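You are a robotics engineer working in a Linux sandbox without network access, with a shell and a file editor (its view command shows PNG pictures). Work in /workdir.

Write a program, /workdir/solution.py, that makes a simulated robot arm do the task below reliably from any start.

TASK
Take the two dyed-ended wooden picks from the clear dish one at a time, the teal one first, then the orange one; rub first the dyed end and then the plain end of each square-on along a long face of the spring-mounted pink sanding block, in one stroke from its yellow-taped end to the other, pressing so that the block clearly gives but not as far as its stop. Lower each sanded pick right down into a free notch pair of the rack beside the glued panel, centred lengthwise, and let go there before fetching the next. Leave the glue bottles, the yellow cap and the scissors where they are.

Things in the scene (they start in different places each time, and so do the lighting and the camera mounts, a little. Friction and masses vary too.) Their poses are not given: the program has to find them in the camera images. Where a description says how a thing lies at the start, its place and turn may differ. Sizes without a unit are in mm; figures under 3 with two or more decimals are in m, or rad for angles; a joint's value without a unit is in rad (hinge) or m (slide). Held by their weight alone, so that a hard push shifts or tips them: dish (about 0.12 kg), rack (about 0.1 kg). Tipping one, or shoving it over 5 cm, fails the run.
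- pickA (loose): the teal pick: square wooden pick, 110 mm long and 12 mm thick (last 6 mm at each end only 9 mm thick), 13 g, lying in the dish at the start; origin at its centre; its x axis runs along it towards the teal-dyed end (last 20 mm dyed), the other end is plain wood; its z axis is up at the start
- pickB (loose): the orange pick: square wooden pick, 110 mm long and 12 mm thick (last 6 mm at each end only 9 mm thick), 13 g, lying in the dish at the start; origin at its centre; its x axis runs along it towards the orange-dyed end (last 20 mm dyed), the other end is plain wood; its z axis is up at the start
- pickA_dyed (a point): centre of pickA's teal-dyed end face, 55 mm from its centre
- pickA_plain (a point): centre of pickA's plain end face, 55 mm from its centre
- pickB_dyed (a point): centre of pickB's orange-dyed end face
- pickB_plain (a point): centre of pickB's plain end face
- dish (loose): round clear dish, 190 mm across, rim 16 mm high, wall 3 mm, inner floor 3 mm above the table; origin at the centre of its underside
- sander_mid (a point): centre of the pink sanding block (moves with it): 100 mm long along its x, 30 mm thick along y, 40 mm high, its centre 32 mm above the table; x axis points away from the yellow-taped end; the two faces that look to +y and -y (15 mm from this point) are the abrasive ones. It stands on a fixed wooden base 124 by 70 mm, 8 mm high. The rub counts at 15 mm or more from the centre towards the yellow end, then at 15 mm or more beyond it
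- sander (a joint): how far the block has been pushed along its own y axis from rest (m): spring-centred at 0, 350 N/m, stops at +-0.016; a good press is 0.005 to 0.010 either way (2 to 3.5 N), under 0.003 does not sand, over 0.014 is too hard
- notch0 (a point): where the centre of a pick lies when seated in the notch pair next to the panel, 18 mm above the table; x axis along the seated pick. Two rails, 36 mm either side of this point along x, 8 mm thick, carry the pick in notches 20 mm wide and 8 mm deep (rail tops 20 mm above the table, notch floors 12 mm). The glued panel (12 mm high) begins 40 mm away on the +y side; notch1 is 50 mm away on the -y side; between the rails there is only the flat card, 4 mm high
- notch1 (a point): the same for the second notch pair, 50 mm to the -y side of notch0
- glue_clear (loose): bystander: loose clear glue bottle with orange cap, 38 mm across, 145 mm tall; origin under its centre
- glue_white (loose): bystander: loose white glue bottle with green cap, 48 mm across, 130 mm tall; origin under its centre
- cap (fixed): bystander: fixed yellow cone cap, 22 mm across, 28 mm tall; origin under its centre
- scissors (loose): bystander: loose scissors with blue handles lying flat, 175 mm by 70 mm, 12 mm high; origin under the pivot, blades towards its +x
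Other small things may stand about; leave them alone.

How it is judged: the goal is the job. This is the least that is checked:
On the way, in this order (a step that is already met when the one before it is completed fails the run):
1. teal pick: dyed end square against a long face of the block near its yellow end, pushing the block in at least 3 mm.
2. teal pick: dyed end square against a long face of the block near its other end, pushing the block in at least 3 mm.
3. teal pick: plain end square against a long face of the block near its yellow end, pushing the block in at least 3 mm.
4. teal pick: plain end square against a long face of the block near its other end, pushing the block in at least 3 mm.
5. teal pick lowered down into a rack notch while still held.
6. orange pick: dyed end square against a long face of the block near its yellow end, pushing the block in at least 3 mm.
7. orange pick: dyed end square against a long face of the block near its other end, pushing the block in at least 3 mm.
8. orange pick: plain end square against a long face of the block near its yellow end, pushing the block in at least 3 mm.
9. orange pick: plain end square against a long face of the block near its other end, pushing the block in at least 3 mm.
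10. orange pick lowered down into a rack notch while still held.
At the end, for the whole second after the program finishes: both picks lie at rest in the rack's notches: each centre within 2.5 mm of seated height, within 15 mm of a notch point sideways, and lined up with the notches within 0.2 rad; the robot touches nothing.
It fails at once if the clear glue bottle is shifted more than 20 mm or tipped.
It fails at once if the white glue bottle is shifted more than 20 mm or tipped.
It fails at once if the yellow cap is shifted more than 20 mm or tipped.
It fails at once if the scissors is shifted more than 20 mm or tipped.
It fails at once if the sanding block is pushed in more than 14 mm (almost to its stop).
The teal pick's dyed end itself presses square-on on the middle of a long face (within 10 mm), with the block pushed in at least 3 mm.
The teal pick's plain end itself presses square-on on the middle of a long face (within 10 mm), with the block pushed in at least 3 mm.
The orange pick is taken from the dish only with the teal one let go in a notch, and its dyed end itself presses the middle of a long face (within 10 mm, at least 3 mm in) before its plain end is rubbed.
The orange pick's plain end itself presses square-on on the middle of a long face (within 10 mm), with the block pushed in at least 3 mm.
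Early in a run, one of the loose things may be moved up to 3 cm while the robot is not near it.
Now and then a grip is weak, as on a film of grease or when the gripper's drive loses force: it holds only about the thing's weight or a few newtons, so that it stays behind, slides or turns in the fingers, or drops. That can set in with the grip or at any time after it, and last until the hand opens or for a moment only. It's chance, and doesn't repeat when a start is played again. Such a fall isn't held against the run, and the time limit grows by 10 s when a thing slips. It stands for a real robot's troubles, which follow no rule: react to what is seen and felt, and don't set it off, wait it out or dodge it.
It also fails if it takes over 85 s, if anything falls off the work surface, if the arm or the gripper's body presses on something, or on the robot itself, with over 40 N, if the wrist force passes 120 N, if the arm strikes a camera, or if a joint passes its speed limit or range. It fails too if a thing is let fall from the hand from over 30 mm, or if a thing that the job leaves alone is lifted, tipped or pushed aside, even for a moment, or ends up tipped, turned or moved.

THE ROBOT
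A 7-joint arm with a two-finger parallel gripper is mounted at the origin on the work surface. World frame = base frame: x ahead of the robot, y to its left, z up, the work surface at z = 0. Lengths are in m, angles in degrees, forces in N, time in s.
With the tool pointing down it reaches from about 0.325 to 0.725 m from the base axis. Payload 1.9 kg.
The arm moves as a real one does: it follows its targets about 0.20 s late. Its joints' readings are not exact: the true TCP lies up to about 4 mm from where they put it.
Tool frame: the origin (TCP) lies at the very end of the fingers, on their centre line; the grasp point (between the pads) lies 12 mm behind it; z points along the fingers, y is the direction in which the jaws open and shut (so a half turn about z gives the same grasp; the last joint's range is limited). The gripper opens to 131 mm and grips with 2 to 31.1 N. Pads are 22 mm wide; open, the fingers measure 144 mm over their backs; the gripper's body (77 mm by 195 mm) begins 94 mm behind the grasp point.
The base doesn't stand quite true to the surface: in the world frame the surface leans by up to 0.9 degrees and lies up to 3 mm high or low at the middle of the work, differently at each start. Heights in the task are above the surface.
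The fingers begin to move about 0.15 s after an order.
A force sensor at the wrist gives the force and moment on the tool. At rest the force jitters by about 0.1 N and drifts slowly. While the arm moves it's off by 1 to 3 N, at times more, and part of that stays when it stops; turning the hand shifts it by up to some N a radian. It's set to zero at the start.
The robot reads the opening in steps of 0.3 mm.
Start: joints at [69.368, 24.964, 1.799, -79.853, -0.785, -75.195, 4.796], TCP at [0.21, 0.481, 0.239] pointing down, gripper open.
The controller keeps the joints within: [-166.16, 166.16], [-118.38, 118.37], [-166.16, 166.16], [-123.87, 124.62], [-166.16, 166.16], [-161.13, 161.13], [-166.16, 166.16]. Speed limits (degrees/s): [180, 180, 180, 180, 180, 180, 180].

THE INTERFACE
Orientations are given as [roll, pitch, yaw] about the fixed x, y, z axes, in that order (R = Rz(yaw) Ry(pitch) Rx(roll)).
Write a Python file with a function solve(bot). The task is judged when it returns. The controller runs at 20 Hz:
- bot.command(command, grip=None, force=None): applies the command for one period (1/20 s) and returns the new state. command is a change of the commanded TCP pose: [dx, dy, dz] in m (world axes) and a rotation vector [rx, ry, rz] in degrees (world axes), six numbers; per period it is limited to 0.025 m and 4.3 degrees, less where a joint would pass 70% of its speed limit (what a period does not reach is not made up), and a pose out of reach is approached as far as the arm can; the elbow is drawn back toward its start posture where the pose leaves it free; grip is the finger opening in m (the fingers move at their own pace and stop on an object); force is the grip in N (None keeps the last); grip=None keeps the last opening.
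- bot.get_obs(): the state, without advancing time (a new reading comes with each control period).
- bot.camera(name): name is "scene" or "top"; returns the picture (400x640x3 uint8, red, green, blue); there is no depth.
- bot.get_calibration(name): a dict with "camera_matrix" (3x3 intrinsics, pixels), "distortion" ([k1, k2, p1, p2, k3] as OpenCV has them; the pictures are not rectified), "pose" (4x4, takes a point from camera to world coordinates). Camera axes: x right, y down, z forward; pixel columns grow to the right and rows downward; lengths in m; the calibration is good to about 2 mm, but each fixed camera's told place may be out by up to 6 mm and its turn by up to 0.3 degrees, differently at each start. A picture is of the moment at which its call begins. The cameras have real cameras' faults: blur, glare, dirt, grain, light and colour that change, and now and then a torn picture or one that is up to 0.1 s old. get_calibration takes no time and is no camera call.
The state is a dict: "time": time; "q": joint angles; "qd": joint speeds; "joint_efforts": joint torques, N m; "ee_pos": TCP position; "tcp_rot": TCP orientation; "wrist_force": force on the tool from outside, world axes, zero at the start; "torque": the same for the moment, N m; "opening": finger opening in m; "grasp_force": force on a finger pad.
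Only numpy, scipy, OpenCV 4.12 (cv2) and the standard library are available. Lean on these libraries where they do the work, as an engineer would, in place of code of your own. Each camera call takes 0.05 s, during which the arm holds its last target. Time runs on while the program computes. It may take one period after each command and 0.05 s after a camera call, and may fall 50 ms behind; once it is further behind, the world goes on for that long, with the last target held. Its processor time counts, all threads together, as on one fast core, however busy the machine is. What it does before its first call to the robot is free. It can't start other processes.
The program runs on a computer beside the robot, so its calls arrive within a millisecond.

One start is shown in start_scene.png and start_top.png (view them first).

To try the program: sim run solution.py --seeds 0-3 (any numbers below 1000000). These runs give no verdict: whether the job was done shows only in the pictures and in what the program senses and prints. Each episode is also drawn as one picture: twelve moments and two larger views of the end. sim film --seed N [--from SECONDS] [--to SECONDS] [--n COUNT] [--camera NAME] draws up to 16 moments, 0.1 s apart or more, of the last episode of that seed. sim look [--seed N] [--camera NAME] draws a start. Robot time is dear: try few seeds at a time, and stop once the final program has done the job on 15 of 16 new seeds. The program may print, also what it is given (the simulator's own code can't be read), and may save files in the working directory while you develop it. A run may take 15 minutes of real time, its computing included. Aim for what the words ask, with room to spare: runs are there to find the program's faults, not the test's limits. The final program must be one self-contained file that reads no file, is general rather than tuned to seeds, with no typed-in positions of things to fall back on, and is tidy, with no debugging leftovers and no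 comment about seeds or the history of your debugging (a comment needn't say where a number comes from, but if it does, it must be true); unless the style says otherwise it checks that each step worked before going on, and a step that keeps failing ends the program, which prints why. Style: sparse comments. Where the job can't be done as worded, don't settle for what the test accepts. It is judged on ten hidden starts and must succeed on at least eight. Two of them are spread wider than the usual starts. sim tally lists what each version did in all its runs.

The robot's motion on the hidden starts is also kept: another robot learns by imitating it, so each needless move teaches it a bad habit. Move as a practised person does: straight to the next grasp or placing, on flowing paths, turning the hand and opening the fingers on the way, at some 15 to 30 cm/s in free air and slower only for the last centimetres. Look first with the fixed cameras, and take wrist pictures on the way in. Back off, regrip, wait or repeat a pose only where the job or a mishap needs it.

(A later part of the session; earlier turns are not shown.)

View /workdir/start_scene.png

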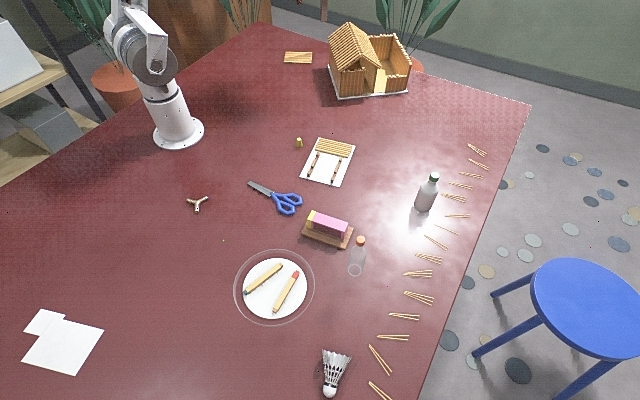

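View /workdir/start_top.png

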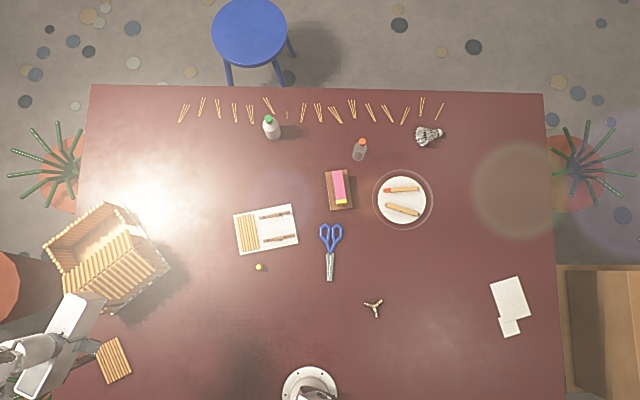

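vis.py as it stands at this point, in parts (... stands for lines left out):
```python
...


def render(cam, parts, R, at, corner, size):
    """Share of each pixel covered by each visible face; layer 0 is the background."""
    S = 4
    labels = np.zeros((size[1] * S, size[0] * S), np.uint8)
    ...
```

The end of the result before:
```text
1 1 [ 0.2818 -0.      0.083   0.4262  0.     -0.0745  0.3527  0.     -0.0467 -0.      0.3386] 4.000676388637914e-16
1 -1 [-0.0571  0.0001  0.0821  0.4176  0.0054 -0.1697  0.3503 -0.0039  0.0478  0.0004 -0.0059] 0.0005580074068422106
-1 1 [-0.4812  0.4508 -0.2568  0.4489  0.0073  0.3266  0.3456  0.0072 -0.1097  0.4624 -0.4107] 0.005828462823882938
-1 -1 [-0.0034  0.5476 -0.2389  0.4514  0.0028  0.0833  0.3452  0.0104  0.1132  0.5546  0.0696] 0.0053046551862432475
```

```bash
cd /workdir; cat > solution.py <<'E'
"""Sand both ends of two picks on a sprung block and lay them in a rack.

Things are found by fitting box models to both fixed cameras, which are aligned to
the arm by watching the gripper's body. Heights and the press are found by touch.
A hand pose is [x, y, z, yaw, roll]; a held pick lies along the hand's x axis.
"""
import itertools

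import cv2
import numpy as np
from scipy.spatial.transform import Rotation

cv2.setNumThreads(1)

MM, DEG, TICK = 1e-3, np.pi / 180, 0.05
UP = np.array([0.0, 0.0, 1.0])

FAST, NEAR, CREEP, TURN_RATE = 0.26, 0.09, 0.025, 76 * DEG
TRAVEL_HEIGHT, REACH, WRIST_RANGE = 85 * MM, 0.725, 157 * DEG
JAWS_OPEN, GRIP_FORCE = 34 * MM, 25
TIP_BELOW_PICK = 4.5 * MM
HALF_PICK, HALF_BLOCK, DISH_FLOOR, SEAT_HEIGHT, NOTCH_PITCH = 55 * MM, 15 * MM, 3 * MM, 18 * MM, 50 * MM
RUB_HEIGHT, HALF_STROKE, STROKE_TIME, PRESS, STANDOFF = 33 * MM, 36 * MM, 1.3, 7.5 * MM, 10 * MM
MOMENT_PER_DEPTH = 350 * 0.21
DYED, PLAIN = 1, -1
ATTEMPTS = 5

TABLE, WHITE, WOOD, BROWN = (150, 90, 95), (240, 240, 240), (235, 195, 125), (175, 125, 90)
PINK, YELLOW = (245, 160, 215), (245, 220, 100)
# Pictures are handled as brightness, red minus green, and green minus blue.
OPPONENT = np.float32([[1 / 3, 1 / 3, 1 / 3], [1, -1, 0], [0, 1, -1]])


class Failure(Exception):
    """The job cannot go on."""


class Mishap(Exception):
    """A step did not work and may be tried again."""


class Dropped(Mishap):
    pass


class Slipped(Mishap):
    pass


class Moved(Mishap):
    pass


def rot_z(yaw):
    c, s = np.cos(yaw), np.sin(yaw)
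    return np.array([[c, -s, 0], [s, c, 0], [0, 0, 1]])


def heading(yaw):
    return np.array([np.cos(yaw), np.sin(yaw), 0])


def wrap(angle):
    return (angle + np.pi) % (2 * np.pi) - np.pi


def raised(pose, height):
    return pose + [0, 0, height, 0, 0]


# ---------------------------------------------------------------- models (mm)

def prism(colour, outline, z0, z1):
    return colour, MM * np.vstack([np.c_[outline, np.full(len(outline), z)] for z in (z0, z1)])


def box(colour, x0, x1, y0, y1, z0, z1):
    return prism(colour, [(x0, y0), (x1, y0), (x1, y1), (x0, y1)], z0, z1)


def disc(colour, radius, z0, z1):
    a = np.linspace(0, 2 * np.pi, 24, endpoint=False)
    return prism(colour, radius * np.c_[np.cos(a), np.sin(a)], z0, z1)


def placed(part, R, at):
    return part[1] @ R.T + at


DISH = [disc(WHITE, 75.5, 3, 3.5)]
RACK = [box(WHITE, -62.5, 62.5, -79.3, 101.2, 3.5, 4), box(WOOD, -54, 54, 40, 93, 4, 10.5)] + [
    box(BROWN, x - 4, x + 4, y0, y1, 4, top) for x in (-36, 36)
    for y0, y1, top in ((-72, 22, 12), (-72, -60, 20), (-40, -10, 20), (10, 22, 20))]
BLOCK = [box(BROWN, -62, 62, -35, 35, 0, 8), box(YELLOW, -50, -38, -15, 15, 12, 52),
         box(PINK, -38, 50, -15, 15, 12, 52)]
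PICK = [box(WOOD, x0, x1, -6, 6, -6, 6) for x0, x1 in ((-53, -35), (-35, 35), (35, 53))]
BODY = [box(WHITE, -22, 22, -96, 96, 122, 195), box(WHITE, -17, 17, -91, 0, 195, 195.1),
        box(WHITE, -17, 17, 0, 91, 195, 195.1)]
PICK_HULL = box(None, -60, 60, -11, 11, -8, 10)
BLOCK_HULL = box(None, -54, 54, -19, 19, 10, 55)
BODY_HULL = box(None, -28, 28, -102, 102, 112, 200)
BALL = np.array([d / np.linalg.norm(d) for d in itertools.product((-1, 0, 1), repeat=3) if any(d)])


def arm_hulls(obs):
    """Convex hulls around the links above the gripper's body."""
    q = np.radians(obs["q"])
    shoulder = Rotation.from_euler("ZYZ", q[:3])
    forearm = shoulder * Rotation.from_euler("YZ", [-q[3], q[4]])
    out = heading(q[0] + np.pi / 2)
    root = 0.282 * UP + 0.083 * out
    top = root + shoulder.apply([0, 0, 0.426])
    elbow = top + shoulder.apply([0, -0.0745, 0])
    along, side = forearm.apply(UP), forearm.apply([0, 1, 0])
    wrist = elbow + 0.353 * along
    R, tcp = hand_frame(obs)
    links = [(root, top, 0.06), (top, elbow, 0.06), (elbow, wrist - 0.15 * along, 0.054),
             (wrist + 0.022 * side, wrist + 0.022 * side - 0.15 * along, 0.026),
             (wrist + 0.06 * side, wrist - 0.045 * side, 0.046),
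             (tcp + 0.215 * R[:, 2], tcp + 0.33 * R[:, 2], 0.035),
             (wrist - 0.047 * side, wrist - 0.047 * side - 0.05 * along, 0.03)]
    return [np.vstack([a + r * BALL, b + r * BALL]) for a, b, r in links]


def finger_hulls(obs):
    half = obs["opening"] / MM / 2
    parts = [box(None, -13, 13, y - 7, y + 7, -2, 115) for y in (-half - 4, half + 4)]
    parts.append(box(None, -26, 26, -half - 28, half + 28, 104, 122))
    return [placed(p, *hand_frame(obs)) for p in parts]


def hand_frame(obs):
    R = Rotation.from_euler("xyz", obs["tcp_rot"], degrees=True).as_matrix()
    return R * [1, -1, -1], np.array(obs["ee_pos"])


# ---------------------------------------------------------------- vision

class Camera:
    def __init__(self, name, calibration):
        self.name = name
        self.K = np.array(calibration["camera_matrix"], float)
        self.dist = np.array(calibration["distortion"], float)
        pose = np.array(calibration["pose"], float)
        self.told_R, self.told_at = pose[:3, :3], pose[:3, 3]
        self.R, self.at = self.told_R, self.told_at
        self.backdrop = None

    def project(self, points):
        q = (points - self.at) @ self.R
        z = np.maximum(q[..., 2], 0.05)
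        x, y = q[..., 0] / z, q[..., 1] / z
        k1, k2, p1, p2, k3 = self.dist
        r = np.minimum(x * x + y * y, 1.5)
        gain = 1 + r * (k1 + r * (k2 + r * k3))
        u = x * gain + 2 * p1 * x * y + p2 * (r + 2 * x * x)
        v = y * gain + 2 * p2 * x * y + p1 * (r + 2 * y * y)
        return np.stack([u, v], -1) * self.K.diagonal()[:2] + self.K[:2, 2]

    def sample(self, image, points):
        pixels = self.project(points).astype(np.float32)
        out = cv2.remap(image, pixels.reshape(-1, pixels.shape[-2], 2), None, cv2.INTER_LINEAR,
                        borderMode=cv2.BORDER_REPLICATE)
        return out.reshape(points.shape[:-1] + image.shape[2:])

    def ray(self, point):
        return (point - self.at) @ self.R


class View:
    """A picture, with the robot's state at that moment."""

    def __init__(self, cam, picture, obs):
        self.cam, self.obs = cam, obs
        self.image = cv2.transform(np.float32(picture), OPPONENT)
        self.links = arm_hulls(obs) + finger_hulls(obs)
        self.robot = self.links + [placed(BODY_HULL, *hand_frame(obs))]

    def clear_of(self, hulls):
        mask = np.ones(self.image.shape[:2], np.uint8)
        for hull in hulls:
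            cv2.fillConvexPoly(mask, cv2.convexHull(np.int32(np.round(self.cam.project(hull)))), 0)
        return mask

    def share_seen(self, points):
        return self.cam.sample(self.clear_of(self.robot), points).mean()


def grid(centre, half, step, z):
    x, y = np.meshgrid(*[c + np.arange(-h, h + step / 2, step) for c, h in zip(centre, half)])
    return np.dstack([x, y, np.full(x.shape, z)])


def work_area(step, z):
    return grid((0.52, 0), (0.36, 0.6), step, z)


def plan_view(parts, yaw, step, half, ground):
    n = 2 * round(half / step) + 1
    image = np.full((3 * n, 3 * n, 3), ground, np.uint8)
    for part in parts:
        outline = placed(part, rot_z(yaw), 0)[len(part[1]) // 2:, :2] * 3 / step + (3 * n - 1) / 2
        cv2.fillConvexPoly(image, np.int32(outline * 16), part[0], shift=4)
    return cv2.transform(np.float32(cv2.resize(image, (n, n), interpolation=cv2.INTER_AREA)), OPPONENT)


def match(views, points, parts, half, yaws, weights, taken=()):
    """Best (score, [x, y, yaw]) of a model's plan view on the rectified pictures."""
    step, weights = points[0, 1, 0] - points[0, 0, 0], np.float32(weights)
    maps = [v.cam.sample(cv2.GaussianBlur(v.image, (3, 3), 0.6), points) * weights for v in views]
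    edge = round(half / step)
    centres = points[edge:-edge, edge:-edge, :2]
    allowed = np.ones(centres.shape[:2], np.uint8)
    for at in taken:
        allowed[np.linalg.norm(centres - at[:2], axis=2) < 0.11] = 0
    found = []
    for yaw in yaws:
        template = plan_view(parts, yaw, step, half, TABLE) * weights
        score = sum(cv2.matchTemplate(m, template, cv2.TM_CCOEFF_NORMED) for m in maps) / len(maps)
        _, peak, _, (u, v) = cv2.minMaxLoc(score, allowed)
        found.append((peak, np.r_[centres[v, u], yaw]))
    return max(found, key=lambda f: f[0])


def render(cam, parts, R, at, corner, size):
    """Share of each pixel covered by each visible face; layer 0 is the background."""
    fine = 4
    labels = np.zeros((size[1] * fine, size[0] * fine), np.uint8)
    eye = (cam.at - at) @ R
    count = 0
    for part in sorted(parts, key=lambda p: (p[1][-1, 2], -np.linalg.norm(p[1].mean(0) - eye))):
        v = part[1]
        n = len(v) // 2
        px = np.int32(((cam.project(placed(part, R, at)) - corner + 0.5) * fine - 0.5) * 16)
        faces = [np.arange(n, 2 * n)]
        for i in range(n if v[-1, 2] - v[0, 2] > MM else 0):
            j = (i + 1) % n
            edge, to_eye = v[j] - v[i], eye - v[i]
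            if edge[1] * to_eye[0] > edge[0] * to_eye[1]:
                faces.insert(0, [i, j, j + n, i + n])
        for face in faces:
            count += 1
            cv2.fillConvexPoly(labels, px[face], count, shift=4)
    layers = [cv2.resize(cv2.compare(labels, k, cv2.CMP_EQ), size, interpolation=cv2.INTER_AREA)
              for k in range(count + 1)]
    return np.dstack(layers).astype(np.float32) / 255


def fit(view, parts, pose, x, weights, hidden, backdrop=None, blurs=(2.5, 2, 1.5, 1, 0.6, 0.6)):
    """Refine x so that the model at pose(x), each face in a free colour, explains the picture.

    Returns x, its covariance and the share of the contrast explained (0 if out of sight).
    """
    cam, x = view.cam, np.array(x, float)
    unseen = x, np.eye(len(x)), 0.0

    def outline(x):
        return cam.project(np.vstack([placed(p, *pose(x)) for p in parts]))

    px = outline(x)
    lo = np.maximum(px.min(0) - 10, 0).astype(int)
    hi = np.minimum(px.max(0) + 11, view.image.shape[1::-1]).astype(int)
    if min(hi - lo) < 12:
        return unseen
    size, window = tuple(int(n) for n in hi - lo), np.s_[lo[1]:hi[1], lo[0]:hi[0]]
    free = view.clear_of(hidden)[window]
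    flows = [np.linalg.lstsq(np.c_[px - lo, np.ones(len(px))], (outline(x + d) - px) / 1e-4, rcond=1e-4)[0]
             for d in 1e-4 * np.eye(len(x))]
    for blur in blurs:
        cover = render(cam, parts, *pose(x), lo, size)
        near = cv2.dilate(np.uint8(cover[..., 0] < 0.9), None, iterations=int(2.5 + blur))
        use = (near & free) > 0
        if use.sum() < 60:
            return unseen
        cover = cv2.GaussianBlur(cover, (0, 0), np.hypot(blur, 0.6))
        seen = cv2.GaussianBlur(view.image[window], (0, 0), blur)[use] * np.float32(weights)
        v, u = np.nonzero(use)
        ground = np.c_[u - u.mean(), v - v.mean()] / 20
        if backdrop is not None:
            ground = np.c_[ground, cv2.GaussianBlur(backdrop[window], (0, 0), blur)[use] / 50]
        basis = np.c_[cover[use], ground * cover[use][:, :1]]
        trust = np.ones((len(seen), 1))
        for _ in range(2):
            w = trust
            solver = np.linalg.inv(basis.T @ (w * basis) + 0.01 * np.eye(basis.shape[1])) @ (w * basis).T
            colours = solver @ seen
            error = seen - basis @ colours
            e2 = (error ** 2).sum(1, keepdims=True)
            trust = 1 / (1 + e2 / (6 * np.median(e2) + 10))
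        layers = cover.shape[2]
        behind = colours[0] + ground @ colours[layers:]
        du, dv = [g[:, 1:] @ colours[1:layers] + g[:, :1] * behind
                  for g in (g[use] for g in np.gradient(cover, axis=(1, 0)))]
        moves = [np.c_[u, v, np.ones(len(u))] @ flow for flow in flows]
        J = [-du * m[:, :1] - dv * m[:, 1:] for m in moves]
        J = np.array([((j - basis @ (solver @ j)) * np.sqrt(w)).ravel() for j in J])
        info = J @ J.T + 1e3 * np.eye(len(x))
        x = x + np.linalg.solve(info, J @ (error * np.sqrt(w)).ravel())
    plain = np.c_[np.ones(len(u)), ground]
    contrast = seen - plain @ np.linalg.lstsq(plain, seen, rcond=None)[0]
    quality = 1 - (w * e2).sum() / ((w * contrast ** 2).sum() + 1e-6)
    return x, np.linalg.inv(info) * 6 * ((w * e2).mean() + 4), quality


def woodiness(image):
    return image[..., 2] / (image[..., 0] + 30)


def find_sticks(maps, points, count):
    """The strongest pick-sized ridges in rectified maps, as (score, [x, y, yaw])."""
    step = points[0, 1, 0] - points[0, 0, 0]
    offsets = grid((0, 0), (0.06, 0.06), step, 0)
    yaws = np.arange(0, 180, 7.5) * DEG
    scores = []
    for yaw in yaws:
        along, across = np.moveaxis(offsets @ rot_z(yaw), 2, 0)[:2]
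        halves = []
        for side in (-1, 1):
            length = np.clip(1 - abs(along - side * 25 * MM) / (25 * MM), 0, 0.1)
            core, flanks = (length * np.exp(-((abs(across) - c) / (5 * MM)) ** 2) for c in (0, 16 * MM))
            halves.append(cv2.filter2D(maps, -1, core / core.sum() - flanks / flanks.sum()))
        scores.append(np.minimum(*halves) + sum(halves) / 2)
    scores = np.array(scores)
    found = []
    for _ in range(count):
        k, v, u = np.unravel_index(scores.argmax(), scores.shape)
        found.append((scores[k, v, u], np.r_[points[v, u, :2], yaws[k]]))
        local = abs((points - points[v, u]) @ rot_z(yaws[k]))
        scores[:, (local[..., 0] < 0.08) & (local[..., 1] < 0.022)] = -np.inf
    return found


class Alignment:
    """Errors of the cameras' told poses and the lie of the table, in the arm's own frame."""

    MIDDLE = np.array([0.53, 0.0])
    SPREAD = np.array(2 * ([4.5 * MM] * 3 + [0.2 * DEG] * 3) + [3 * MM, 0.45 * DEG, 0.45 * DEG] + [1.0] * 6)

    def __init__(self, cams):
        self.cams, self.rows, self.plane = cams, [], np.zeros(3)

    def surface(self, at):
        return self.plane @ np.r_[1, at[:2] - self.MIDDLE]

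    def _sight_line(self, cam, ray):
        d = cam.told_R @ ray
        across = np.c_[np.eye(2), -d[:2] / d[2]]
        A = np.zeros((2, len(self.SPREAD)))
        i = 6 * self.cams.index(cam)
        A[:, i:i + 6] = -across @ np.c_[np.eye(3), np.cross(np.eye(3), d).T]
        return A, across, cam.told_at + d

    def add_hand(self, cam, ray, point, cov, velocity):
        A, across, told = self._sight_line(cam, ray)
        smear = 0.04 * across @ velocity
        self.rows.append((A, across @ (told - point), cov + np.outer(smear, smear), told))

    def add_landmark(self, index, cam, ray, height, cov):
        A, across, told = self._sight_line(cam, ray)
        A[:, 12:15] = np.outer(across[:, 2], np.r_[1, told[:2] - self.MIDDLE])
        A[:, 15 + 2 * index:17 + 2 * index] = np.eye(2)
        self.rows.append((A, across @ (told - height * UP), cov, told))

    def add_touch(self, point):
        A = np.zeros((1, len(self.SPREAD)))
        A[0, 12:15] = np.r_[1, point[:2] - self.MIDDLE]
        self.rows.append((A, point[2:], np.eye(1) * (0.4 * MM) ** 2, point))

    def solve(self, near):
        """Robust linear fit that favours what was measured close to `near`."""
        blocks = []
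        for A, b, cov, at in self.rows:
            cov = cov + np.eye(len(b)) * (0.004 * np.linalg.norm(at[:2] - near[:2])) ** 2
            blocks.append(np.linalg.solve(np.linalg.cholesky(cov), np.c_[A * self.SPREAD, b]))
        system = np.vstack(blocks)
        A, b = system[:, :-1], system[:, -1]
        owner = np.repeat(np.arange(len(blocks)), [len(block) for block in blocks])
        w = np.ones(len(b))
        for _ in range(8):
            x = np.linalg.solve(A.T @ (w[:, None] * A) + np.eye(A.shape[1]), A.T @ (w * b))
            w = 1 / (1 + np.bincount(owner, (A @ x - b) ** 2) / 5)[owner]
        x = x * self.SPREAD
        for cam, error in zip(self.cams, x[:12].reshape(2, 6)):
            cam.at = cam.told_at + error[:3]
            cam.R = Rotation.from_rotvec(error[3:]).as_matrix() @ cam.told_R
        self.plane = x[12:15]


class Thing:
    """Kept as lines of sight, so that its place follows the cameras' alignment."""

    def __init__(self, name, parts, weights, eye_level, floor, alignment):
        self.name, self.parts, self.weights, self.alignment = name, parts, weights, alignment
        self.eye_level, self.level, self.floor = eye_level, 0.0, floor
        self.sightings = {}

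    def measure(self, view, guess, hidden=(), **options):
        z = self.alignment.surface(guess) + self.level
        x, cov, quality = fit(view, self.parts, lambda x: (rot_z(x[2]), np.r_[x[:2], z]), guess,
                              self.weights, view.robot + list(hidden), **options)
        ray = view.cam.ray(np.r_[x[:2], z + self.eye_level])
        return x, quality, (ray, x[2], cov + np.diag([self.floor, self.floor, 0.3 * DEG]) ** 2)

    def where(self):
        """[x, y, yaw]"""
        total, info = np.zeros(3), np.zeros((3, 3))
        first_yaw = next(iter(self.sightings.values()))[1]
        for cam, (ray, yaw, cov) in self.sightings.items():
            d = cam.R @ ray
            z = self.alignment.surface(cam.at + d) + self.level + self.eye_level
            xy = (cam.at + d * (z - cam.at[2]) / d[2])[:2]
            slant = np.r_[d[:2] / d[2], 0] * 1.2 * MM
            weight = np.linalg.inv(cov + np.outer(slant, slant))
            total += weight @ np.r_[xy, first_yaw + wrap(yaw - first_yaw)]
            info += weight
        return np.linalg.solve(info, total)

    def frame(self):
        x = self.where()
        return rot_z(x[2]), np.r_[x[:2], self.alignment.surface(x) + self.level]

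    def share_seen(self, view):
        corners = np.vstack([placed(p, *self.frame()) for p in self.parts])
        return view.share_seen(np.vstack([corners, (corners + corners.mean(0)) / 2]))


class Pick(Thing):
    def __init__(self, name, wood_end, alignment):
        super().__init__(name, PICK, (0.15, 1, 1.5), 3 * MM, 1.2 * MM, alignment)
        self.level, self.wood_end = DISH_FLOOR + 6 * MM, wood_end
        self.ends_to_rub = [DYED, PLAIN]
        self.home = None

    def turn_round(self):
        self.sightings = {cam: (ray, yaw + np.pi, cov) for cam, (ray, yaw, cov) in self.sightings.items()}

    def dye(self, views):
        """How orange and how teal the +x and the -x end look."""
        R, at = self.frame()
        points = grid((0, 0), (60 * MM, 3 * MM), 1.5 * MM, 4 * MM)
        x = points[0, :, 0]
        orange, teal = np.zeros(2), np.zeros(2)
        for view in views:
            colours = view.cam.sample(view.image, points @ R.T + at).mean(0)
            seen = view.cam.sample(view.clear_of(view.robot), points @ R.T + at).min(0) > 0
            ends = [(side * x > 37 * MM) & (side * x < 50 * MM) for side in (1, -1)]
            tips = [side * x > 46 * MM for side in (1, -1)]
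            if seen[abs(x) > 37 * MM].all():
                redness = colours[:, 1] - np.median(colours[abs(x) < 33 * MM, 1])
                greenness = -colours[:, 1] - 0.3 * colours[:, 2] - 0.1 * colours[:, 0]
                orange += [redness[end].mean() for end in ends]
                teal += [greenness[tip].max() for tip in tips]
        return orange, teal


class Scene:
    def __init__(self, arm):
        self.arm = arm
        self.cams = [Camera(name, arm.bot.get_calibration(name)) for name in ("top", "scene")]
        self.alignment = align = Alignment(self.cams)
        self.dish = Thing("dish", DISH, (1, 0.7, 0.2), 3 * MM, 1.0 * MM, align)
        self.rack = Thing("rack", RACK, (1, 1, 1), 6 * MM, 0.6 * MM, align)
        self.block = Thing("sanding block", BLOCK, (0.4, 1, 1), 45 * MM, 0.8 * MM, align)
        self.teal = Pick("teal pick", 49 * MM, align)
        self.orange = Pick("orange pick", 35 * MM, align)
        self.small_things, self.house = {}, np.zeros((0, 4))

    def look(self, cam, frames=1):
        obs = self.arm.bot.get_obs()
        pictures = [self.arm.bot.camera(cam.name) for _ in range(frames)]
        return View(cam, pictures[0] if frames == 1 else np.sort(pictures, axis=0)[frames // 2], obs)

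    def look_with_both(self, frames=3):
        return [self.look(cam, frames) for cam in self.cams]

    def other(self, pick):
        return self.orange if pick is self.teal else self.teal

    def survey(self):
        views = self.look_with_both()
        turns = np.arange(0, 360, 15) * DEG
        taken = []
        for index, (thing, parts, half, yaws, weights) in enumerate((
                (self.rack, RACK, 0.11, turns, (1, 1, 1.5)),
                (self.dish, DISH, 0.095, [0], (1, 1, 0.5)),
                (self.block, BLOCK[1:], 0.06, turns, (0.5, 0.5, 1.5)))):
            score, guess = match(views, work_area(6 * MM, thing.eye_level + 3 * MM), parts, half, yaws,
                                 weights, taken)
            if score < 0.3 or not self.settle(thing, views, guess, 0.5):
                raise Mishap(f"the {thing.name} is not to be seen")
            taken.append(guess)
            for cam, (ray, _, cov) in thing.sightings.items():
                self.alignment.add_landmark(index, cam, ray, thing.eye_level, cov[:2, :2])
        self.alignment.solve(self.dish.where())
        for view in views:
            view.cam.backdrop = view.image
        self.find_both_picks(views)
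        self.find_small_things(views)
        self.find_house(views[0])

    def settle(self, thing, views, guess, least_quality, tolerance=25 * MM, **options):
        sightings = {}
        for view in views:
            x, quality, sighting = thing.measure(view, guess, **options)
            if quality > least_quality and np.linalg.norm((x - guess) * [1, 1, 0.06]) < tolerance:
                sightings[view.cam] = sighting
        if sightings:
            thing.sightings = sightings
        return bool(sightings)

    def find_both_picks(self, views):
        points = grid(self.dish.where()[:2], (0.12, 0.12), 2.5 * MM, self.dish.frame()[1][2] + 12 * MM)
        sticks = [Pick("pick", 0, self.alignment) for _ in range(2)]
        for stick, (score, guess) in zip(sticks, find_sticks(self.wood_map(views, points), points, 2)):
            if score < 4 or not self.settle(stick, views, guess, 0.3, 14 * MM, blurs=(1.2, 1, 0.7, 0.6, 0.6)):
                raise Mishap("the two picks are not to be seen in the dish")
        sticks.sort(key=lambda stick: stick.dye(views)[0].max())
        for pick, stick in zip((self.teal, self.orange), sticks):
            pick.sightings = stick.sightings
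            self.orient(pick, views)

    def orient(self, pick, views, bias=0.0):
        orange, teal = pick.dye(views)
        ends = teal if pick is self.teal else orange
        if ends[0] - ends[1] + bias < 0:
            pick.turn_round()

    @staticmethod
    def wood_map(views, points):
        total = 0
        for view in views:
            yellow = view.cam.sample(view.image, points) @ np.float32([0, 0.15, 1])
            total += yellow * view.cam.sample(view.clear_of(view.robot), points)
        return total

    def find_small_things(self, views):
        """The bottles by their caps, and the yellow cap, as upright cylinders [x, y, radius, top]."""
        kinds = {"white bottle": (0.125, (0, -1, 0.3), [(0.024, 0.105), (0.014, 0.13)]),
                 "clear bottle": (0.14, (0, 0.4, 1), [(0.019, 0.12), (0.013, 0.145)]),
                 "yellow cap": (0.02, (0, -0.5, 1), [(0.011, 0.028)])}
        for name, (z, colour, cylinders) in kinds.items():
            known = self.small_things.get(name)
            points = work_area(5 * MM, z) if known is None else grid(known[0, :2], (0.04, 0.04), 4 * MM, z)
            if known is not None and min(view.share_seen(points) for view in views) < 0.9:
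                continue
            spots = []
            for view in views:
                tint = cv2.transform(view.image, np.float32([colour]))
                spots.append(view.cam.sample(cv2.blur(tint, (5, 5)) - cv2.blur(tint, (17, 17)), points))
            score = np.sqrt(np.prod(np.maximum(spots, 0), axis=0))
            for thing, radius in ((self.rack, 0.11), (self.dish, 0.09), (self.block, 0.072)):
                score[np.linalg.norm(points[..., :2] - thing.where()[:2], axis=2) < radius] = 0
            for x, y, _, _ in self.house[::3]:
                score[np.hypot(points[..., 0] - x, points[..., 1] - y) < 0.03] = 0
            if score.max() > 6:
                at = points.reshape(-1, 3)[score.argmax(), :2]
                self.small_things[name] = np.array([[*at, r, top] for r, top in cylinders])

    def find_house(self, view):
        """Any large wooden thing other than the rack is taken as tall."""
        points = grid((0.5, 0), (0.4, 0.7), 10 * MM, 0)
        yellow = view.cam.sample(cv2.blur(view.image[..., 2], (5, 5)), points)
        wood = np.uint8(yellow > np.median(yellow) + 15)
        for thing in (self.rack, self.dish, self.block):
            wood[np.linalg.norm(points[..., :2] - thing.where()[:2], axis=2) < 0.095] = 0
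        wood = cv2.morphologyEx(cv2.morphologyEx(wood, cv2.MORPH_CLOSE, None), cv2.MORPH_OPEN, np.ones((5, 5)))
        at = points[wood > 0][:, :2]
        self.house = np.c_[at, np.tile([0.01, 0.17], (len(at), 1))]

    def obstacles(self):
        return np.vstack([self.house, *self.small_things.values()])

    def watch_hand(self, view, near):
        R, tcp = hand_frame(view.obs)
        x, cov, quality = fit(view, BODY, lambda x: (rot_z(x[2]) @ R, tcp + [x[0], x[1], 0]), [0, 0, 0],
                              (1, 1.5, 1), view.links, view.cam.backdrop, blurs=(2.5, 2, 1.2, 0.8, 0.6))
        if quality > 0.6 and np.hypot(*x[:2]) < 20 * MM and abs(x[2]) < 3 * DEG:
            middle = tcp + 0.17 * R[:, 2]
            self.alignment.add_hand(view.cam, view.cam.ray(middle + [x[0], x[1], 0]), middle,
                                    cov[:2, :2] + np.eye(2) * MM ** 2, self.arm.velocity)
        self.alignment.solve(near)

    def watch_rack(self, view):
        if self.rack.share_seen(view) < 0.8:
            return
        before = self.rack.where()
        hidden = [placed(PICK_HULL, *p.frame()) for p in (self.teal, self.orange) if not p.ends_to_rub]
        x, quality, _ = self.rack.measure(view, before, hidden, blurs=(1.5, 0.8))
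        if quality > 0.85 and np.linalg.norm((x - before) * [1, 1, 0.06]) < 3 * MM:
            return
        points = grid(before[:2], (0.16, 0.16), 5 * MM, self.rack.frame()[1][2] + 6 * MM)
        _, guess = match([view], points, RACK, 0.11, before[2] + np.arange(-20, 21, 10) * DEG, (1, 1, 1.5))
        x, quality, sighting = self.rack.measure(view, guess, hidden)
        if quality > 0.85:
            if np.linalg.norm((x - before) * [1, 1, 0.06]) > 5 * MM:
                self.rack.sightings = {}
            self.rack.sightings[view.cam] = sighting

    def still_there(self, pick, views):
        """False if a camera that sees the pick's place does not find it there and none does."""
        before, verdicts = pick.where(), []
        for view in views:
            if pick.share_seen(view) > 0.6:
                x, quality, _ = pick.measure(view, before, blurs=(1.5, 1, 0.7, 0.6))
                verdicts.append(quality > 0.4 and np.linalg.norm((x - before) * [0.7, 0.7, 0.04]) < 3.5 * MM)
        return any(verdicts) or not verdicts

    def find_stray(self, pick, views, guess):
        """Look for one pick anywhere in reach; `guess` is the [x, y, yaw] it last had."""
        points = work_area(3 * MM, self.alignment.surface(guess) + 10 * MM)
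        wood = self.wood_map(views, points)
        before = sum(np.maximum(v.cam.sample(cv2.dilate(v.cam.backdrop[..., 2], None), points), 0) for v in views)
        in_dish = np.linalg.norm(points[..., :2] - self.dish.where()[:2], axis=2) < 0.1
        wood = np.maximum(wood - np.where(in_dish, 0, before), 0)
        for thing, reach in ((self.other(pick), (0.06, 0.014)), (self.rack, None)):
            local = (points - thing.frame()[1]) @ thing.frame()[0]
            if reach is None:
                local, reach = local - [0, 0.066, 0], (0.06, 0.032)
            wood[(abs(local[..., :2]) < reach).all(2)] = 0
        wood[np.linalg.norm(points[..., :2], axis=2) > REACH + 0.06] = 0
        for score, start in find_sticks(wood, points, 2):
            pick.level = self.resting_level(start)
            if score > 15 and self.settle(pick, views, start, 0.45, blurs=(2, 1.5, 1, 0.7, 0.6, 0.6)):
                self.orient(pick, views, 15 * np.cos(pick.where()[2] - guess[2]))
                return True
        return False

    def resting_level(self, at):
        R, origin = self.rack.frame()
        x, y, _ = (np.r_[at[:2], 0] - origin) @ R
        if abs(x) < 0.06 and -0.075 < y < 0.095:
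            return SEAT_HEIGHT
        return 6 * MM + DISH_FLOOR * (np.linalg.norm(at[:2] - self.dish.where()[:2]) < 0.09)

    def in_hand(self, pick, sign, view):
        """(slide, tilt) of the held pick, or None if the picture does not tell."""
        R, tcp = hand_frame(view.obs)
        centre, cam = tcp + TIP_BELOW_PICK * R[:, 2], view.cam
        hidden = view.robot + [placed(BLOCK_HULL, *self.block.frame()),
                               placed(PICK_HULL, *self.other(pick).frame())]
        behind = woodiness(cv2.blur(cam.backdrop, (3, 3)))
        level = np.median(cam.sample(behind, grid(tcp[:2], (0.1, 0.1), 0.02, 0)))
        evidence = np.clip((woodiness(cv2.blur(view.image, (3, 3))) - level - 0.09) / 0.1, -1, 2)
        evidence *= view.clear_of(hidden) * (behind < level + 0.1)
        slides, tilts = np.arange(-40, 41, 2.5) * MM, np.arange(-75, 76, 3) * DEG
        along = sign * np.linspace(-HALF_PICK + 3 * MM, pick.wood_end - 2 * MM, 22) + slides[:, None]
        axes = np.outer(np.cos(tilts), R[:, 0]) + np.outer(np.sin(tilts), R[:, 2])
        score = cam.sample(np.float32(evidence), centre + along[..., None] * axes[:, None, None]).sum(2)
        score -= abs(tilts[:, None]) * 4 + abs(slides) * 60
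        i, j = np.unravel_index(score.argmax(), score.shape)
        if score[i, j] < 3:
            return None

        def pose(x):
            tilted = R @ Rotation.from_euler("y", -x[1]).as_matrix()
            return tilted, centre + x[0] * tilted[:, 0] + x[2] * R[:, 1]

        x, cov, quality = fit(view, PICK, pose, [slides[j], tilts[i], 0], pick.weights, hidden,
                              cam.backdrop, blurs=(1, 0.7, 0.6))
        return (x[0], x[1]) if quality > 0.4 else (slides[j], tilts[i])


# ---------------------------------------------------------------- motion

class Arm:
    def __init__(self, bot):
        self.bot, self.holding = bot, False
        self.log = [bot.get_obs()]
        self.velocity = np.zeros(3)

    @property
    def obs(self):
        return self.log[-1]

    def take_over(self):
        self.log.append(self.bot.get_obs())
        R, tcp = hand_frame(self.obs)
        self.pose = np.r_[tcp, np.arctan2(R[1, 0], R[0, 0]), 0]
        self.turn = Rotation.from_matrix(R)
        self.trail = [self.pose] * 10

    def step(self, pose, grip=None):
        self.make_up_lost_motion()
        change = pose - self.pose
        change *= min(1, 20 * MM / (np.linalg.norm(change[:3]) + 1e-9), 4.2 * DEG / (np.linalg.norm(change[3:]) + 1e-9))
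        self.pose = self.pose + change
        turn = Rotation.from_euler("ZX", self.pose[3:])
        command = np.r_[change[:3], (turn * self.turn.inv()).as_rotvec(degrees=True)]
        self.turn, self.trail = turn, self.trail[1:] + [self.pose]
        self.log.append(self.bot.command(command, grip=grip, force=GRIP_FORCE))
        last = self.log[-2]
        self.velocity = (self.obs["ee_pos"] - last["ee_pos"]) / max(self.obs["time"] - last["time"], TICK)
        if self.holding and self.obs["opening"] < 7 * MM:
            self.holding = False
            raise Dropped("the pick has left the fingers")

    def make_up_lost_motion(self):
        """The controller drops what passes its limits; a steady error on a quiet axis shows how much."""
        R, tcp = hand_frame(self.obs)
        error = np.r_[tcp - self.pose[:3], wrap(np.arctan2(R[1, 0], R[0, 0]) - self.pose[3]), 0]
        unit = np.array([MM, MM, MM, 0.5 * DEG, 1])
        lost = 0.3 * error * ((np.ptp(self.trail, axis=0) < 0.6 * unit) & (abs(error) > 2 * unit))
        self.pose = self.pose + lost
        self.turn = Rotation.from_euler("z", lost[3]) * self.turn

    def hold(self, seconds, grip=None):
        pose = self.pose
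        for _ in range(round(seconds / TICK)):
            self.step(pose, grip)

    def steady(self, key, ticks=6):
        return np.median([obs[key] for obs in self.log[-ticks:]], axis=0)

    def follow(self, legs, grip=None, goal=None, looks=(), touch=None):
        """Flow through legs of (pose, speed); True if stopped by a touch from below.

        `goal` gives the latest estimate of the last pose, `looks` are (seconds before the last
        leg, action), and `touch` is the force that ends the last two legs.
        """
        poses, times = [self.pose], [0.0]
        for pose, speed in legs:
            times.append(times[-1] + leg_time(poses[-1], pose, speed))
            poses.append(pose)
        blend = np.hanning(11)[1:-1]
        clock = np.arange(1 - len(blend), times[-1] / TICK + len(blend)) * TICK
        path = np.array([np.convolve(np.interp(clock, times, axis), blend / blend.sum(), "valid")
                         for axis in np.transpose(poses)]).T[1:]
        delay = len(blend) / 2 * TICK
        looks = sorted(looks, key=lambda look: -look[0])
        shift, wanted, rest = np.zeros(5), np.zeros(5), None
        for i, pose in enumerate(path):
            now = i * TICK - delay
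            if looks and now >= times[-2] - looks[0][0]:
                looks.pop(0)[1]()
                if goal:
                    wanted = goal() - poses[-1]
            shift += np.clip(0.4 * (wanted - shift), -5 * MM, 5 * MM)
            self.step(pose + shift, grip)
            if touch and now > times[max(len(times) - 3, 0)] + 0.15:
                push = self.obs["wrist_force"][2]
                rest = self.steady("wrist_force")[2] if rest is None else rest
                if push - rest > touch * (1 if now > times[-2] else 2):
                    self.step(np.r_[self.pose[:2], self.obs["ee_pos"][2], self.pose[3:]])
                    return True
                rest += 0.1 * (push - rest)
        return False


def leg_time(a, b, speed):
    return max(np.linalg.norm((b - a)[:3]) / speed, np.linalg.norm((b - a)[3:]) / TURN_RATE, 1e-3)


def clearance(poses, obstacles):
    """Least gap between upright cylinders and the hand with a pick in it."""
    poses = np.atleast_2d(poses)[:, None]
    dx, dy = obstacles[:, 0] - poses[..., 0], obstacles[:, 1] - poses[..., 1]
    c, s, roll = np.cos(poses[..., 3]), np.sin(poses[..., 3]), poses[..., 4]
    u, v = c * dx + s * dy, c * dy - s * dx
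    gaps = []
    for half_u, half_v, above in ((0.058, 0.008, -0.002), (0.013, 0.024, 0), (0.028, 0.098, 0.108)):
        beside = np.hypot(np.maximum(abs(u) - half_u, 0), np.maximum(abs(v + above * roll) - half_v, 0))
        bottom = poses[..., 2] + above + np.clip(v, -half_v, half_v) * roll
        gaps.append(np.maximum(beside - obstacles[:, 2], 3 * (bottom - obstacles[:, 3])))
    return np.min(gaps, initial=1.0)


def wrist_turns(at, yaw, period):
    """The hand yaws equal to `yaw`, give or take whole periods, that the last joint allows."""
    middle = np.arctan2(at[1], at[0]) + 4 * DEG
    options = middle + wrap(yaw - middle) + period * np.arange(-1, 2)
    return options[abs(options - middle) < WRIST_RANGE]


# ---------------------------------------------------------------- the job

class Job:
    def __init__(self, bot):
        self.arm = Arm(bot)
        self.scene = Scene(self.arm)
        self.alignment = self.scene.alignment
        self.floor_felt = False
        # The held pick's dyed end points along sign * x; its centre lies `slide` along x.
        self.sign, self.slide = 1, 0.0

    def run(self):
        for attempt in range(ATTEMPTS):
            try:
                self.scene.survey()
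                break
            except Mishap as mishap:
                if attempt == ATTEMPTS - 1:
                    raise Failure(mishap)
                self.alignment.rows.clear()
        self.arm.take_over()
        for notch, pick in enumerate((self.scene.teal, self.scene.orange)):
            self.finish(pick, notch)

    def finish(self, pick, notch):
        mishap = None
        for _ in range(ATTEMPTS):
            try:
                if mishap:
                    self.recover(pick, mishap)
                self.fetch(pick, notch)
                while pick.ends_to_rub:
                    self.rub(pick, notch)
                    pick.ends_to_rub.pop(0)
                self.lay(pick, notch)
                return
            except Mishap as trouble:
                mishap = trouble
                print(f"{self.arm.obs['time']:.1f} s, {pick.name}: {mishap}")
        raise Failure(f"the {pick.name} failed {ATTEMPTS} times, last because {mishap}")

    # Planning

    def risk(self, poses):
        """Cost, in seconds, of working close to an obstacle or to the end of the arm's reach."""
        poses = np.atleast_2d(poses)
        wrist = poses[:, :2] + 0.34 * poses[:, 4:] * np.c_[np.sin(poses[:, 3]), -np.cos(poses[:, 3])]
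        radii = np.linalg.norm(wrist, axis=1)
        beyond = max(radii.max() - REACH, 0.325 - radii.min(), 0)
        tight = max(0.02 - clearance(poses, self.scene.obstacles()), 0)
        return (tight / (6 * MM)) ** 2 + (beyond / (12 * MM)) ** 2

    def stroke_pose(self, face, along, gap, yaw, stance, length=HALF_PICK):
        R, origin = self.scene.block.frame()
        at = origin + R @ [along, face * (HALF_BLOCK + gap + length), 0]
        roll, lift = stance
        roll *= np.sign(heading(yaw) @ R[:, 1])
        return np.r_[at[:2], origin[2] + RUB_HEIGHT + lift - TIP_BELOW_PICK, yaw, roll]

    def best_stance(self, face):
        """(cost, (roll, lift)): the hand leans about the pick or rubs higher only to gain room."""
        yaw = self.scene.block.where()[2] + np.pi / 2
        options = []
        for stance in itertools.product(np.array([0, -7, 7, -14, 14]) * DEG, (0, 4 * MM)):
            sweep = [self.stroke_pose(face, along, gap, yaw, stance)
                     for along in np.linspace(-HALF_STROKE, HALF_STROKE, 5) for gap in (-PRESS, 2 * STANDOFF)]
            options.append((self.risk(sweep) + 2 * abs(stance[0]) + 100 * stance[1], stance))
            if options[0][0] == 0:
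                break
        return min(options)

    def notch_point(self, notch):
        R, origin = self.scene.rack.frame()
        return origin + R @ [0, -notch * NOTCH_PITCH, SEAT_HEIGHT]

    def plan(self, pose, sign, ends, notch, stances):
        """Quickest safe (time, [(face, yaw) for each end]) from `pose` on to the rack."""
        if not ends:
            at = self.notch_point(notch)
            return min(leg_time(pose, np.r_[at, yaw, 0], FAST)
                       for yaw in wrist_turns(at, self.scene.rack.where()[2], np.pi)), []
        options = [(np.inf, [])]
        for face, (cost, stance) in stances.items():
            yaw = self.scene.block.where()[2] - face * sign * ends[0] * np.pi / 2
            start, end = (self.stroke_pose(face, x, 0, yaw, stance) for x in (-HALF_STROKE, HALF_STROKE))
            for turn in wrist_turns((start + end) / 2, yaw, 2 * np.pi):
                start[3] = end[3] = turn
                rest, strokes = self.plan(end, sign, ends[1:], notch, stances)
                options.append((leg_time(pose, start, FAST) + cost + rest, [(face, turn)] + strokes))
        return min(options)

    def stances(self):
        return {face: self.best_stance(face) for face in (-1, 1)}

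    def route(self, over, leave=None):
        """Legs that rise, cross at travel height and end above `over`, bowing round tall things."""
        start = (self.arm.pose if leave is None else leave).copy()
        end = over.copy()
        end[2] = self.alignment.surface(over) + TRAVEL_HEIGHT
        start[2] = max(start[2], self.alignment.surface(start) + TRAVEL_HEIGHT)
        options = []
        for bow in (0, 0.04, 0.08):
            middle = (start + end) / 2
            middle[:2] *= 1 - bow / np.linalg.norm(middle[:2])
            middle[2] = start[2]
            sweep = np.vstack([np.linspace(start, middle, 10), np.linspace(middle, end, 10)])
            options.append((self.risk(sweep) + 5 * bow, [(start, FAST), (middle, FAST), (end, FAST)]))
            if options[0][0] == 0:
                break
        return min(options, key=lambda option: option[0])[1]

    # Steps

    def watch(self, near):
        return [lambda cam=cam: self.scene.watch_hand(self.scene.look(cam), near) for cam in self.scene.cams]

    def fetch(self, pick, notch):
        arm, scene = self.arm, self.scene
        self.alignment.solve(pick.where())
        at, stances = pick.where(), self.stances()
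        options = []
        for yaw in wrist_turns(at, at[2], np.pi):
            pose, sign = np.r_[at[:2], 0, yaw, 0], np.sign(np.cos(yaw - at[2]))
            rest = self.plan(pose, sign, pick.ends_to_rub, notch, stances)[0]
            options.append((leg_time(arm.pose, pose, FAST) + rest, yaw, sign))
        _, yaw, self.sign = min(options)
        feel = not self.floor_felt and pick.home is None

        def grasp():
            return np.r_[pick.frame()[1] - TIP_BELOW_PICK * UP, yaw, 0]

        def goal():
            return raised(grasp(), -10 * MM * feel)

        def confirm():
            if not any(scene.still_there(pick, [scene.look(cam)]) for cam in scene.cams[::-1] * 2):
                raise Moved("the pick is no longer where it was seen")

        watch_top, watch_side = self.watch(at)
        looks = [(0.75, confirm)] + [(0.25, watch_top), (0.15, watch_side)] * feel
        legs = self.route(grasp()) + [(raised(grasp(), 45 * MM), FAST), (raised(grasp(), 7 * MM), NEAR),
                                      (goal(), CREEP if feel else 2 * CREEP)]
        touched = arm.follow(legs, JAWS_OPEN, goal, looks, touch=2.5)
        if touched and arm.pose[2] - grasp()[2] > 8 * MM:
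            raise Moved("the fingers met something above the pick")
        if feel and not touched:
            raise Moved("the fingers did not find the floor of the dish")
        if feel:
            self.alignment.add_touch(arm.pose[:3] - DISH_FLOOR * UP)
            self.floor_felt = True
        pose = raised(arm.pose, 1.5 * MM * touched)
        views = []
        for tick in range(20):
            arm.step(pose, 0)
            if tick in (2, 3):
                views.append(scene.look(scene.cams[tick - 2]))
                scene.watch_hand(views[-1], at)
            if tick > 3 and abs(arm.obs["opening"] - arm.log[-2]["opening"]) < 0.2 * MM \
                    and arm.obs["opening"] < JAWS_OPEN - 3 * MM:
                break
        if not 9 * MM < arm.obs["opening"] < 16 * MM:
            arm.hold(0.4, JAWS_OPEN)
            raise Moved("the fingers did not close on the pick")
        arm.holding = True
        self.slide = (pick.frame()[1] - pose[:3]) @ heading(yaw)
        if pick.home is None:
            pick.home = pose
        scene.find_small_things(views)

    def check_grip(self, pick):
        def askew(seen):
            return seen is not None and (abs(seen[1]) > 9 * DEG or abs(seen[0] - self.slide) > 10 * MM)

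        side = self.scene.cams[1]
        if askew(self.scene.in_hand(pick, self.sign, self.scene.look(side))):
            self.arm.hold(0.3)
            if askew(self.scene.in_hand(pick, self.sign, self.scene.look(side, 3))):
                raise Slipped("the pick has shifted in the fingers")

    def back_off(self):
        """First leg of a route that starts at the block."""
        R, origin = self.scene.block.frame()
        x, y, z = (self.arm.pose[:3] - origin) @ R
        if abs(x) > 0.06 or abs(y) > 0.09 or z > 0.045:
            return [], None
        leave = self.arm.pose + np.r_[R @ [0, np.sign(y) * (PRESS + STANDOFF), 3 * MM], 0, 0]
        return [(leave, 1.5 * NEAR)], leave

    def rub(self, pick, notch):
        arm, scene = self.arm, self.scene
        self.alignment.solve(scene.block.where())
        stances = self.stances()
        strokes = self.plan(arm.pose, self.sign, pick.ends_to_rub, notch, stances)[1]
        if not strokes:
            raise Slipped("the wrist cannot present this end to the block")
        face, yaw = strokes[0]
        forward = self.sign * pick.ends_to_rub[0]

        def at(along, gap):
            return self.stroke_pose(face, along, gap, yaw, stances[face][1], HALF_PICK + forward * self.slide)

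        start = at(-HALF_STROKE, STANDOFF)
        over = at(-HALF_STROKE, 2 * STANDOFF)
        first, leave = self.back_off()
        arm.follow(first + self.route(over, leave) + [(raised(over, 15 * MM), FAST), (start, NEAR)])
        self.check_grip(pick)
        self.slide -= forward * self.stroke(start, at(HALF_STROKE, STANDOFF), forward * heading(yaw))
        if abs(self.slide) > 15 * MM:
            pick.ends_to_rub.pop(0)
            raise Slipped("the pick has slid far off centre")

    def stroke(self, start, end, inward):
        """Press, rub from start to end, and return how far the pick slid back in the fingers.

        The block's travel is read from the wrist moment, which is much steadier than the force.
        """
        arm = self.arm
        axis, rest = np.cross(UP, inward), arm.steady("torque", 4)

        def feel():
            depth = (arm.obs["torque"] - rest) @ axis / MOMENT_PER_DEPTH
            return depth, (arm.obs["ee_pos"] - start[:3]) @ inward - depth

        advance, face, first = 0.0, None, None
        for _ in range(40):
            depth, felt = feel()
            if depth > 1.2 * MM:
                face = felt if face is None else face + 0.5 * (felt - face)
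                first = face if first is None else first
            if depth > PRESS - 1.5 * MM:
                break
            limit = STANDOFF + 14 * MM if face is None else min(face, first + 4 * MM) + PRESS
            advance += np.clip(limit - advance, -1.5 * MM, 1.5 * MM)
            arm.step(start + np.r_[advance * inward, 0, 0])
            if depth < 3 * MM and felt > STANDOFF + 9 * MM:
                break
        if depth < 4.5 * MM:
            raise Slipped("the pick gives way instead of the block")
        for s in np.linspace(0, 1, round(STROKE_TIME / TICK) + 1)[1:]:
            advance = min(face, first + 6 * MM) + PRESS
            arm.step(start + (end - start) * s * s * (3 - 2 * s) + np.r_[advance * inward, 0, 0])
            depth, felt = feel()
            face += 0.3 * (felt - face)
            if depth < 3.8 * MM:
                raise Slipped("the press was lost during the stroke")
        return face - first if face - first > 2.5 * MM else 0.0

    def lay(self, pick, notch):
        arm, scene = self.arm, self.scene
        self.alignment.solve(self.notch_point(notch))
        for cam in scene.cams:
            scene.watch_rack(scene.look(cam))
        yaw = min(wrist_turns(self.notch_point(notch), scene.rack.where()[2], np.pi),
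                  key=lambda turn: abs(turn - arm.pose[3]))
        aside = 0.0

        def seat():
            turn = yaw + wrap(2 * (scene.rack.where()[2] - yaw)) / 2
            offset = rot_z(turn) @ [-self.slide, aside, -TIP_BELOW_PICK]
            return np.r_[self.notch_point(notch) + offset, turn, 0]

        def goal():
            return raised(seat(), -7 * MM)

        watch_top, watch_side = self.watch(self.notch_point(notch))
        first, leave = self.back_off()
        looks = [(1.0, lambda: scene.watch_rack(scene.look(scene.cams[1]))), (0.2, watch_top),
                 (0.1, watch_side), (0.05, lambda: self.check_grip(pick))]
        legs = first + self.route(seat(), leave) + [(raised(seat(), 45 * MM), FAST),
                                                    (raised(seat(), 16 * MM), NEAR), (goal(), CREEP)]
        for aside_next in (0, 4 * MM, -4 * MM, None):
            touched = arm.follow(legs, None, goal, looks, touch=2.5)
            if not touched or arm.pose[2] - seat()[2] < 4.5 * MM:
                break
            if aside_next is None:
                raise Slipped("the pick does not go down into the notches")
            print(f"{arm.obs['time']:.1f} s, {pick.name}: landed on the rails")
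            arm.follow([(raised(arm.pose, 6 * MM), NEAR)])
            watch_top(), watch_side()
            aside, looks = aside_next, []
            legs = [(raised(seat(), 14 * MM), NEAR), (goal(), CREEP)]
        self.let_go(pick, SEAT_HEIGHT)
        arm.follow([(raised(arm.pose, 15 * MM), 1.5 * NEAR), (raised(arm.pose, 65 * MM), FAST)])
        if not any(scene.still_there(pick, [scene.look(cam)]) for cam in scene.cams[::-1] * 2):
            raise Moved("the pick is not lying in the notches")

    def let_go(self, pick, level):
        arm = self.arm
        arm.holding = False
        arm.hold(0.35, JAWS_OPEN)
        at = arm.pose[:3] + self.slide * heading(arm.pose[3])
        at[2] = self.alignment.surface(at) + level + pick.eye_level
        yaw = arm.pose[3] + np.pi * (self.sign < 0)
        pick.level = level
        pick.sightings = {cam: (cam.ray(at), yaw, np.eye(3) * MM ** 2) for cam in self.scene.cams}

    def recover(self, pick, mishap):
        """End with the fingers open and clear, and the pick's place known."""
        arm, scene = self.arm, self.scene
        if arm.holding:
            first, leave = self.back_off()
            home = pick.home.copy()
            home[3] = min(wrist_turns(home, home[3], np.pi), key=lambda turn: abs(turn - arm.pose[3]))
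            try:
                arm.follow(first + self.route(home, leave) + [(raised(home, 50 * MM), FAST), (home, NEAR / 1.5)],
                           touch=8)
                self.let_go(pick, DISH_FLOOR + 6 * MM)
            except Dropped:
                pass
        guess = pick.where() if isinstance(mishap, Moved) else np.r_[arm.pose[:2], arm.pose[3] + np.pi * (self.sign < 0)]
        aloft = np.r_[arm.pose[:2], max(arm.pose[2], 0.12), arm.pose[3], 0]
        azimuth = np.arctan2(aloft[1], aloft[0])
        for swing in (0, 0.4, -0.4):
            aside = aloft if not swing else np.r_[0.43 * heading(azimuth + swing)[:2], 0.24, azimuth + swing, 0]
            arm.follow([(np.r_[arm.pose[:2], aside[2], arm.pose[3], 0], FAST), (aside, FAST)], JAWS_OPEN)
            views = scene.look_with_both()
            try:
                if pick is scene.teal and pick.home is None:
                    scene.settle(scene.dish, views, scene.dish.where(), 0.5, 45 * MM, blurs=(4, 4, 3, 3, 2, 1))
                    scene.find_both_picks(views)
                    return
                if scene.find_stray(pick, views, guess):
                    return
            except Mishap:
                continue
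        raise Failure(f"the {pick.name} is not to be found")


def solve(bot):
    try:
        Job(bot).run()
        print("Both picks are sanded and racked.")
    except Failure as failure:
        print(f"Stopped: {failure}")
E
cat > off.py <<'E'
import sys,pickle,time,numpy as np,cv2
import solution as S
np.set_printoptions(precision=1,suppress=True,linewidth=220)
OBS=dict(time=0,q=np.array([69.37,24.96,1.8,-79.85,-.7,-75.2,4.8]),ee_pos=np.array([.21,.481,.239]),tcp_rot=np.array([180,0,66.4]),opening=.131)
class Bot:
    def __init__(s,k): s.d=pickle.load(open(f'data/s{k}.pk','rb'));s.i=0
    def get_obs(s): return OBS
    def get_calibration(s,n): return s.d[n][0]
    def camera(s,n): s.i+=1; return s.d[n][1][s.i%5]
def make(k):
    b=Bot(k);j=S.Job(b);t=time.process_time();j.scene.survey();j.t=time.process_time()-t;j.arm.take_over();return b,j
if __name__=='__main__':
  rows=[];big=[]
  for k in range(int(sys.argv[1]),int(sys.argv[2])):
    try:b,j=make(k)
    except S.Mishap as e: print(k,e);rows.append(np.zeros((160,320,3),np.uint8));big.append(np.zeros((190,320,3),np.uint8));continue
    sc=j.scene;views=sc.look_with_both();t=[];msg=[]
    for p in (sc.teal,sc.orange):
        o,tl=p.dye(views);msg+=[o,tl if p is sc.teal else '',len(p.sightings),[int(sc.still_there(p,[sc.look(c)])) for c in sc.cams]]
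    st=j.stances()
    cl=[S.clearance(np.r_[p.where()[:2],.004,p.where()[2],0],sc.obstacles())*1e3 for p in (sc.teal,sc.orange)]+[S.clearance(np.r_[j.notch_point(n)[:2],.013,sc.rack.where()[2],0],sc.obstacles())*1e3 for n in (0,1)]
    print(k,'%.2f'%j.t,*msg,'clr',np.minimum(cl,99).round(),*['%.1f/%d/%d'%(c,s[0]/S.DEG,s[1]*1e3) for c,s in st.values()])
    for c in sc.cams:
        d=sc.dish.where();z=sc.teal.frame()[1][2]+.004
        im=c.sample(b.d[c.name][1][0],S.grid(d[:2],(.0795,.0795),.001,z)).copy()
        for p,col in((sc.teal,(0,160,160)),(sc.orange,(255,0,0))):
            x=p.where();f=lambda a:np.int32((x[:2]+a*S.heading(x[2])[:2]-d[:2])*1e3+80)
            cv2.line(im,f(-.055),f(.035),(0,0,255));cv2.circle(im,f(0),2,col,-1);cv2.circle(im,f(.055),8,col)
        t.append(im)
    rows.append(np.hstack(t))
    im=b.d['top'][1][0].copy();c=sc.cams[0]
    for x,y,r,h in sc.house: cv2.circle(im,np.int32(c.project(np.array([x,y,0]))),0,(0,0,255))
    for v in sc.small_things.values(): cv2.circle(im,np.int32(c.project(np.r_[v[-1,:2],v[-1,3]])),10,(0,255,255),2)
    big.append(cv2.resize(im[80:365,40:520],(320,190),interpolation=cv2.INTER_AREA))
  for n,r in(('o.png',rows),('o2.png',big)): cv2.imwrite(n,np.vstack([np.hstack(r[i:i+6]) for i in range(0,len(r),6)])[...,::-1])
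E
export OMP_NUM_THREADS=1; python3 off.py 0 48
```

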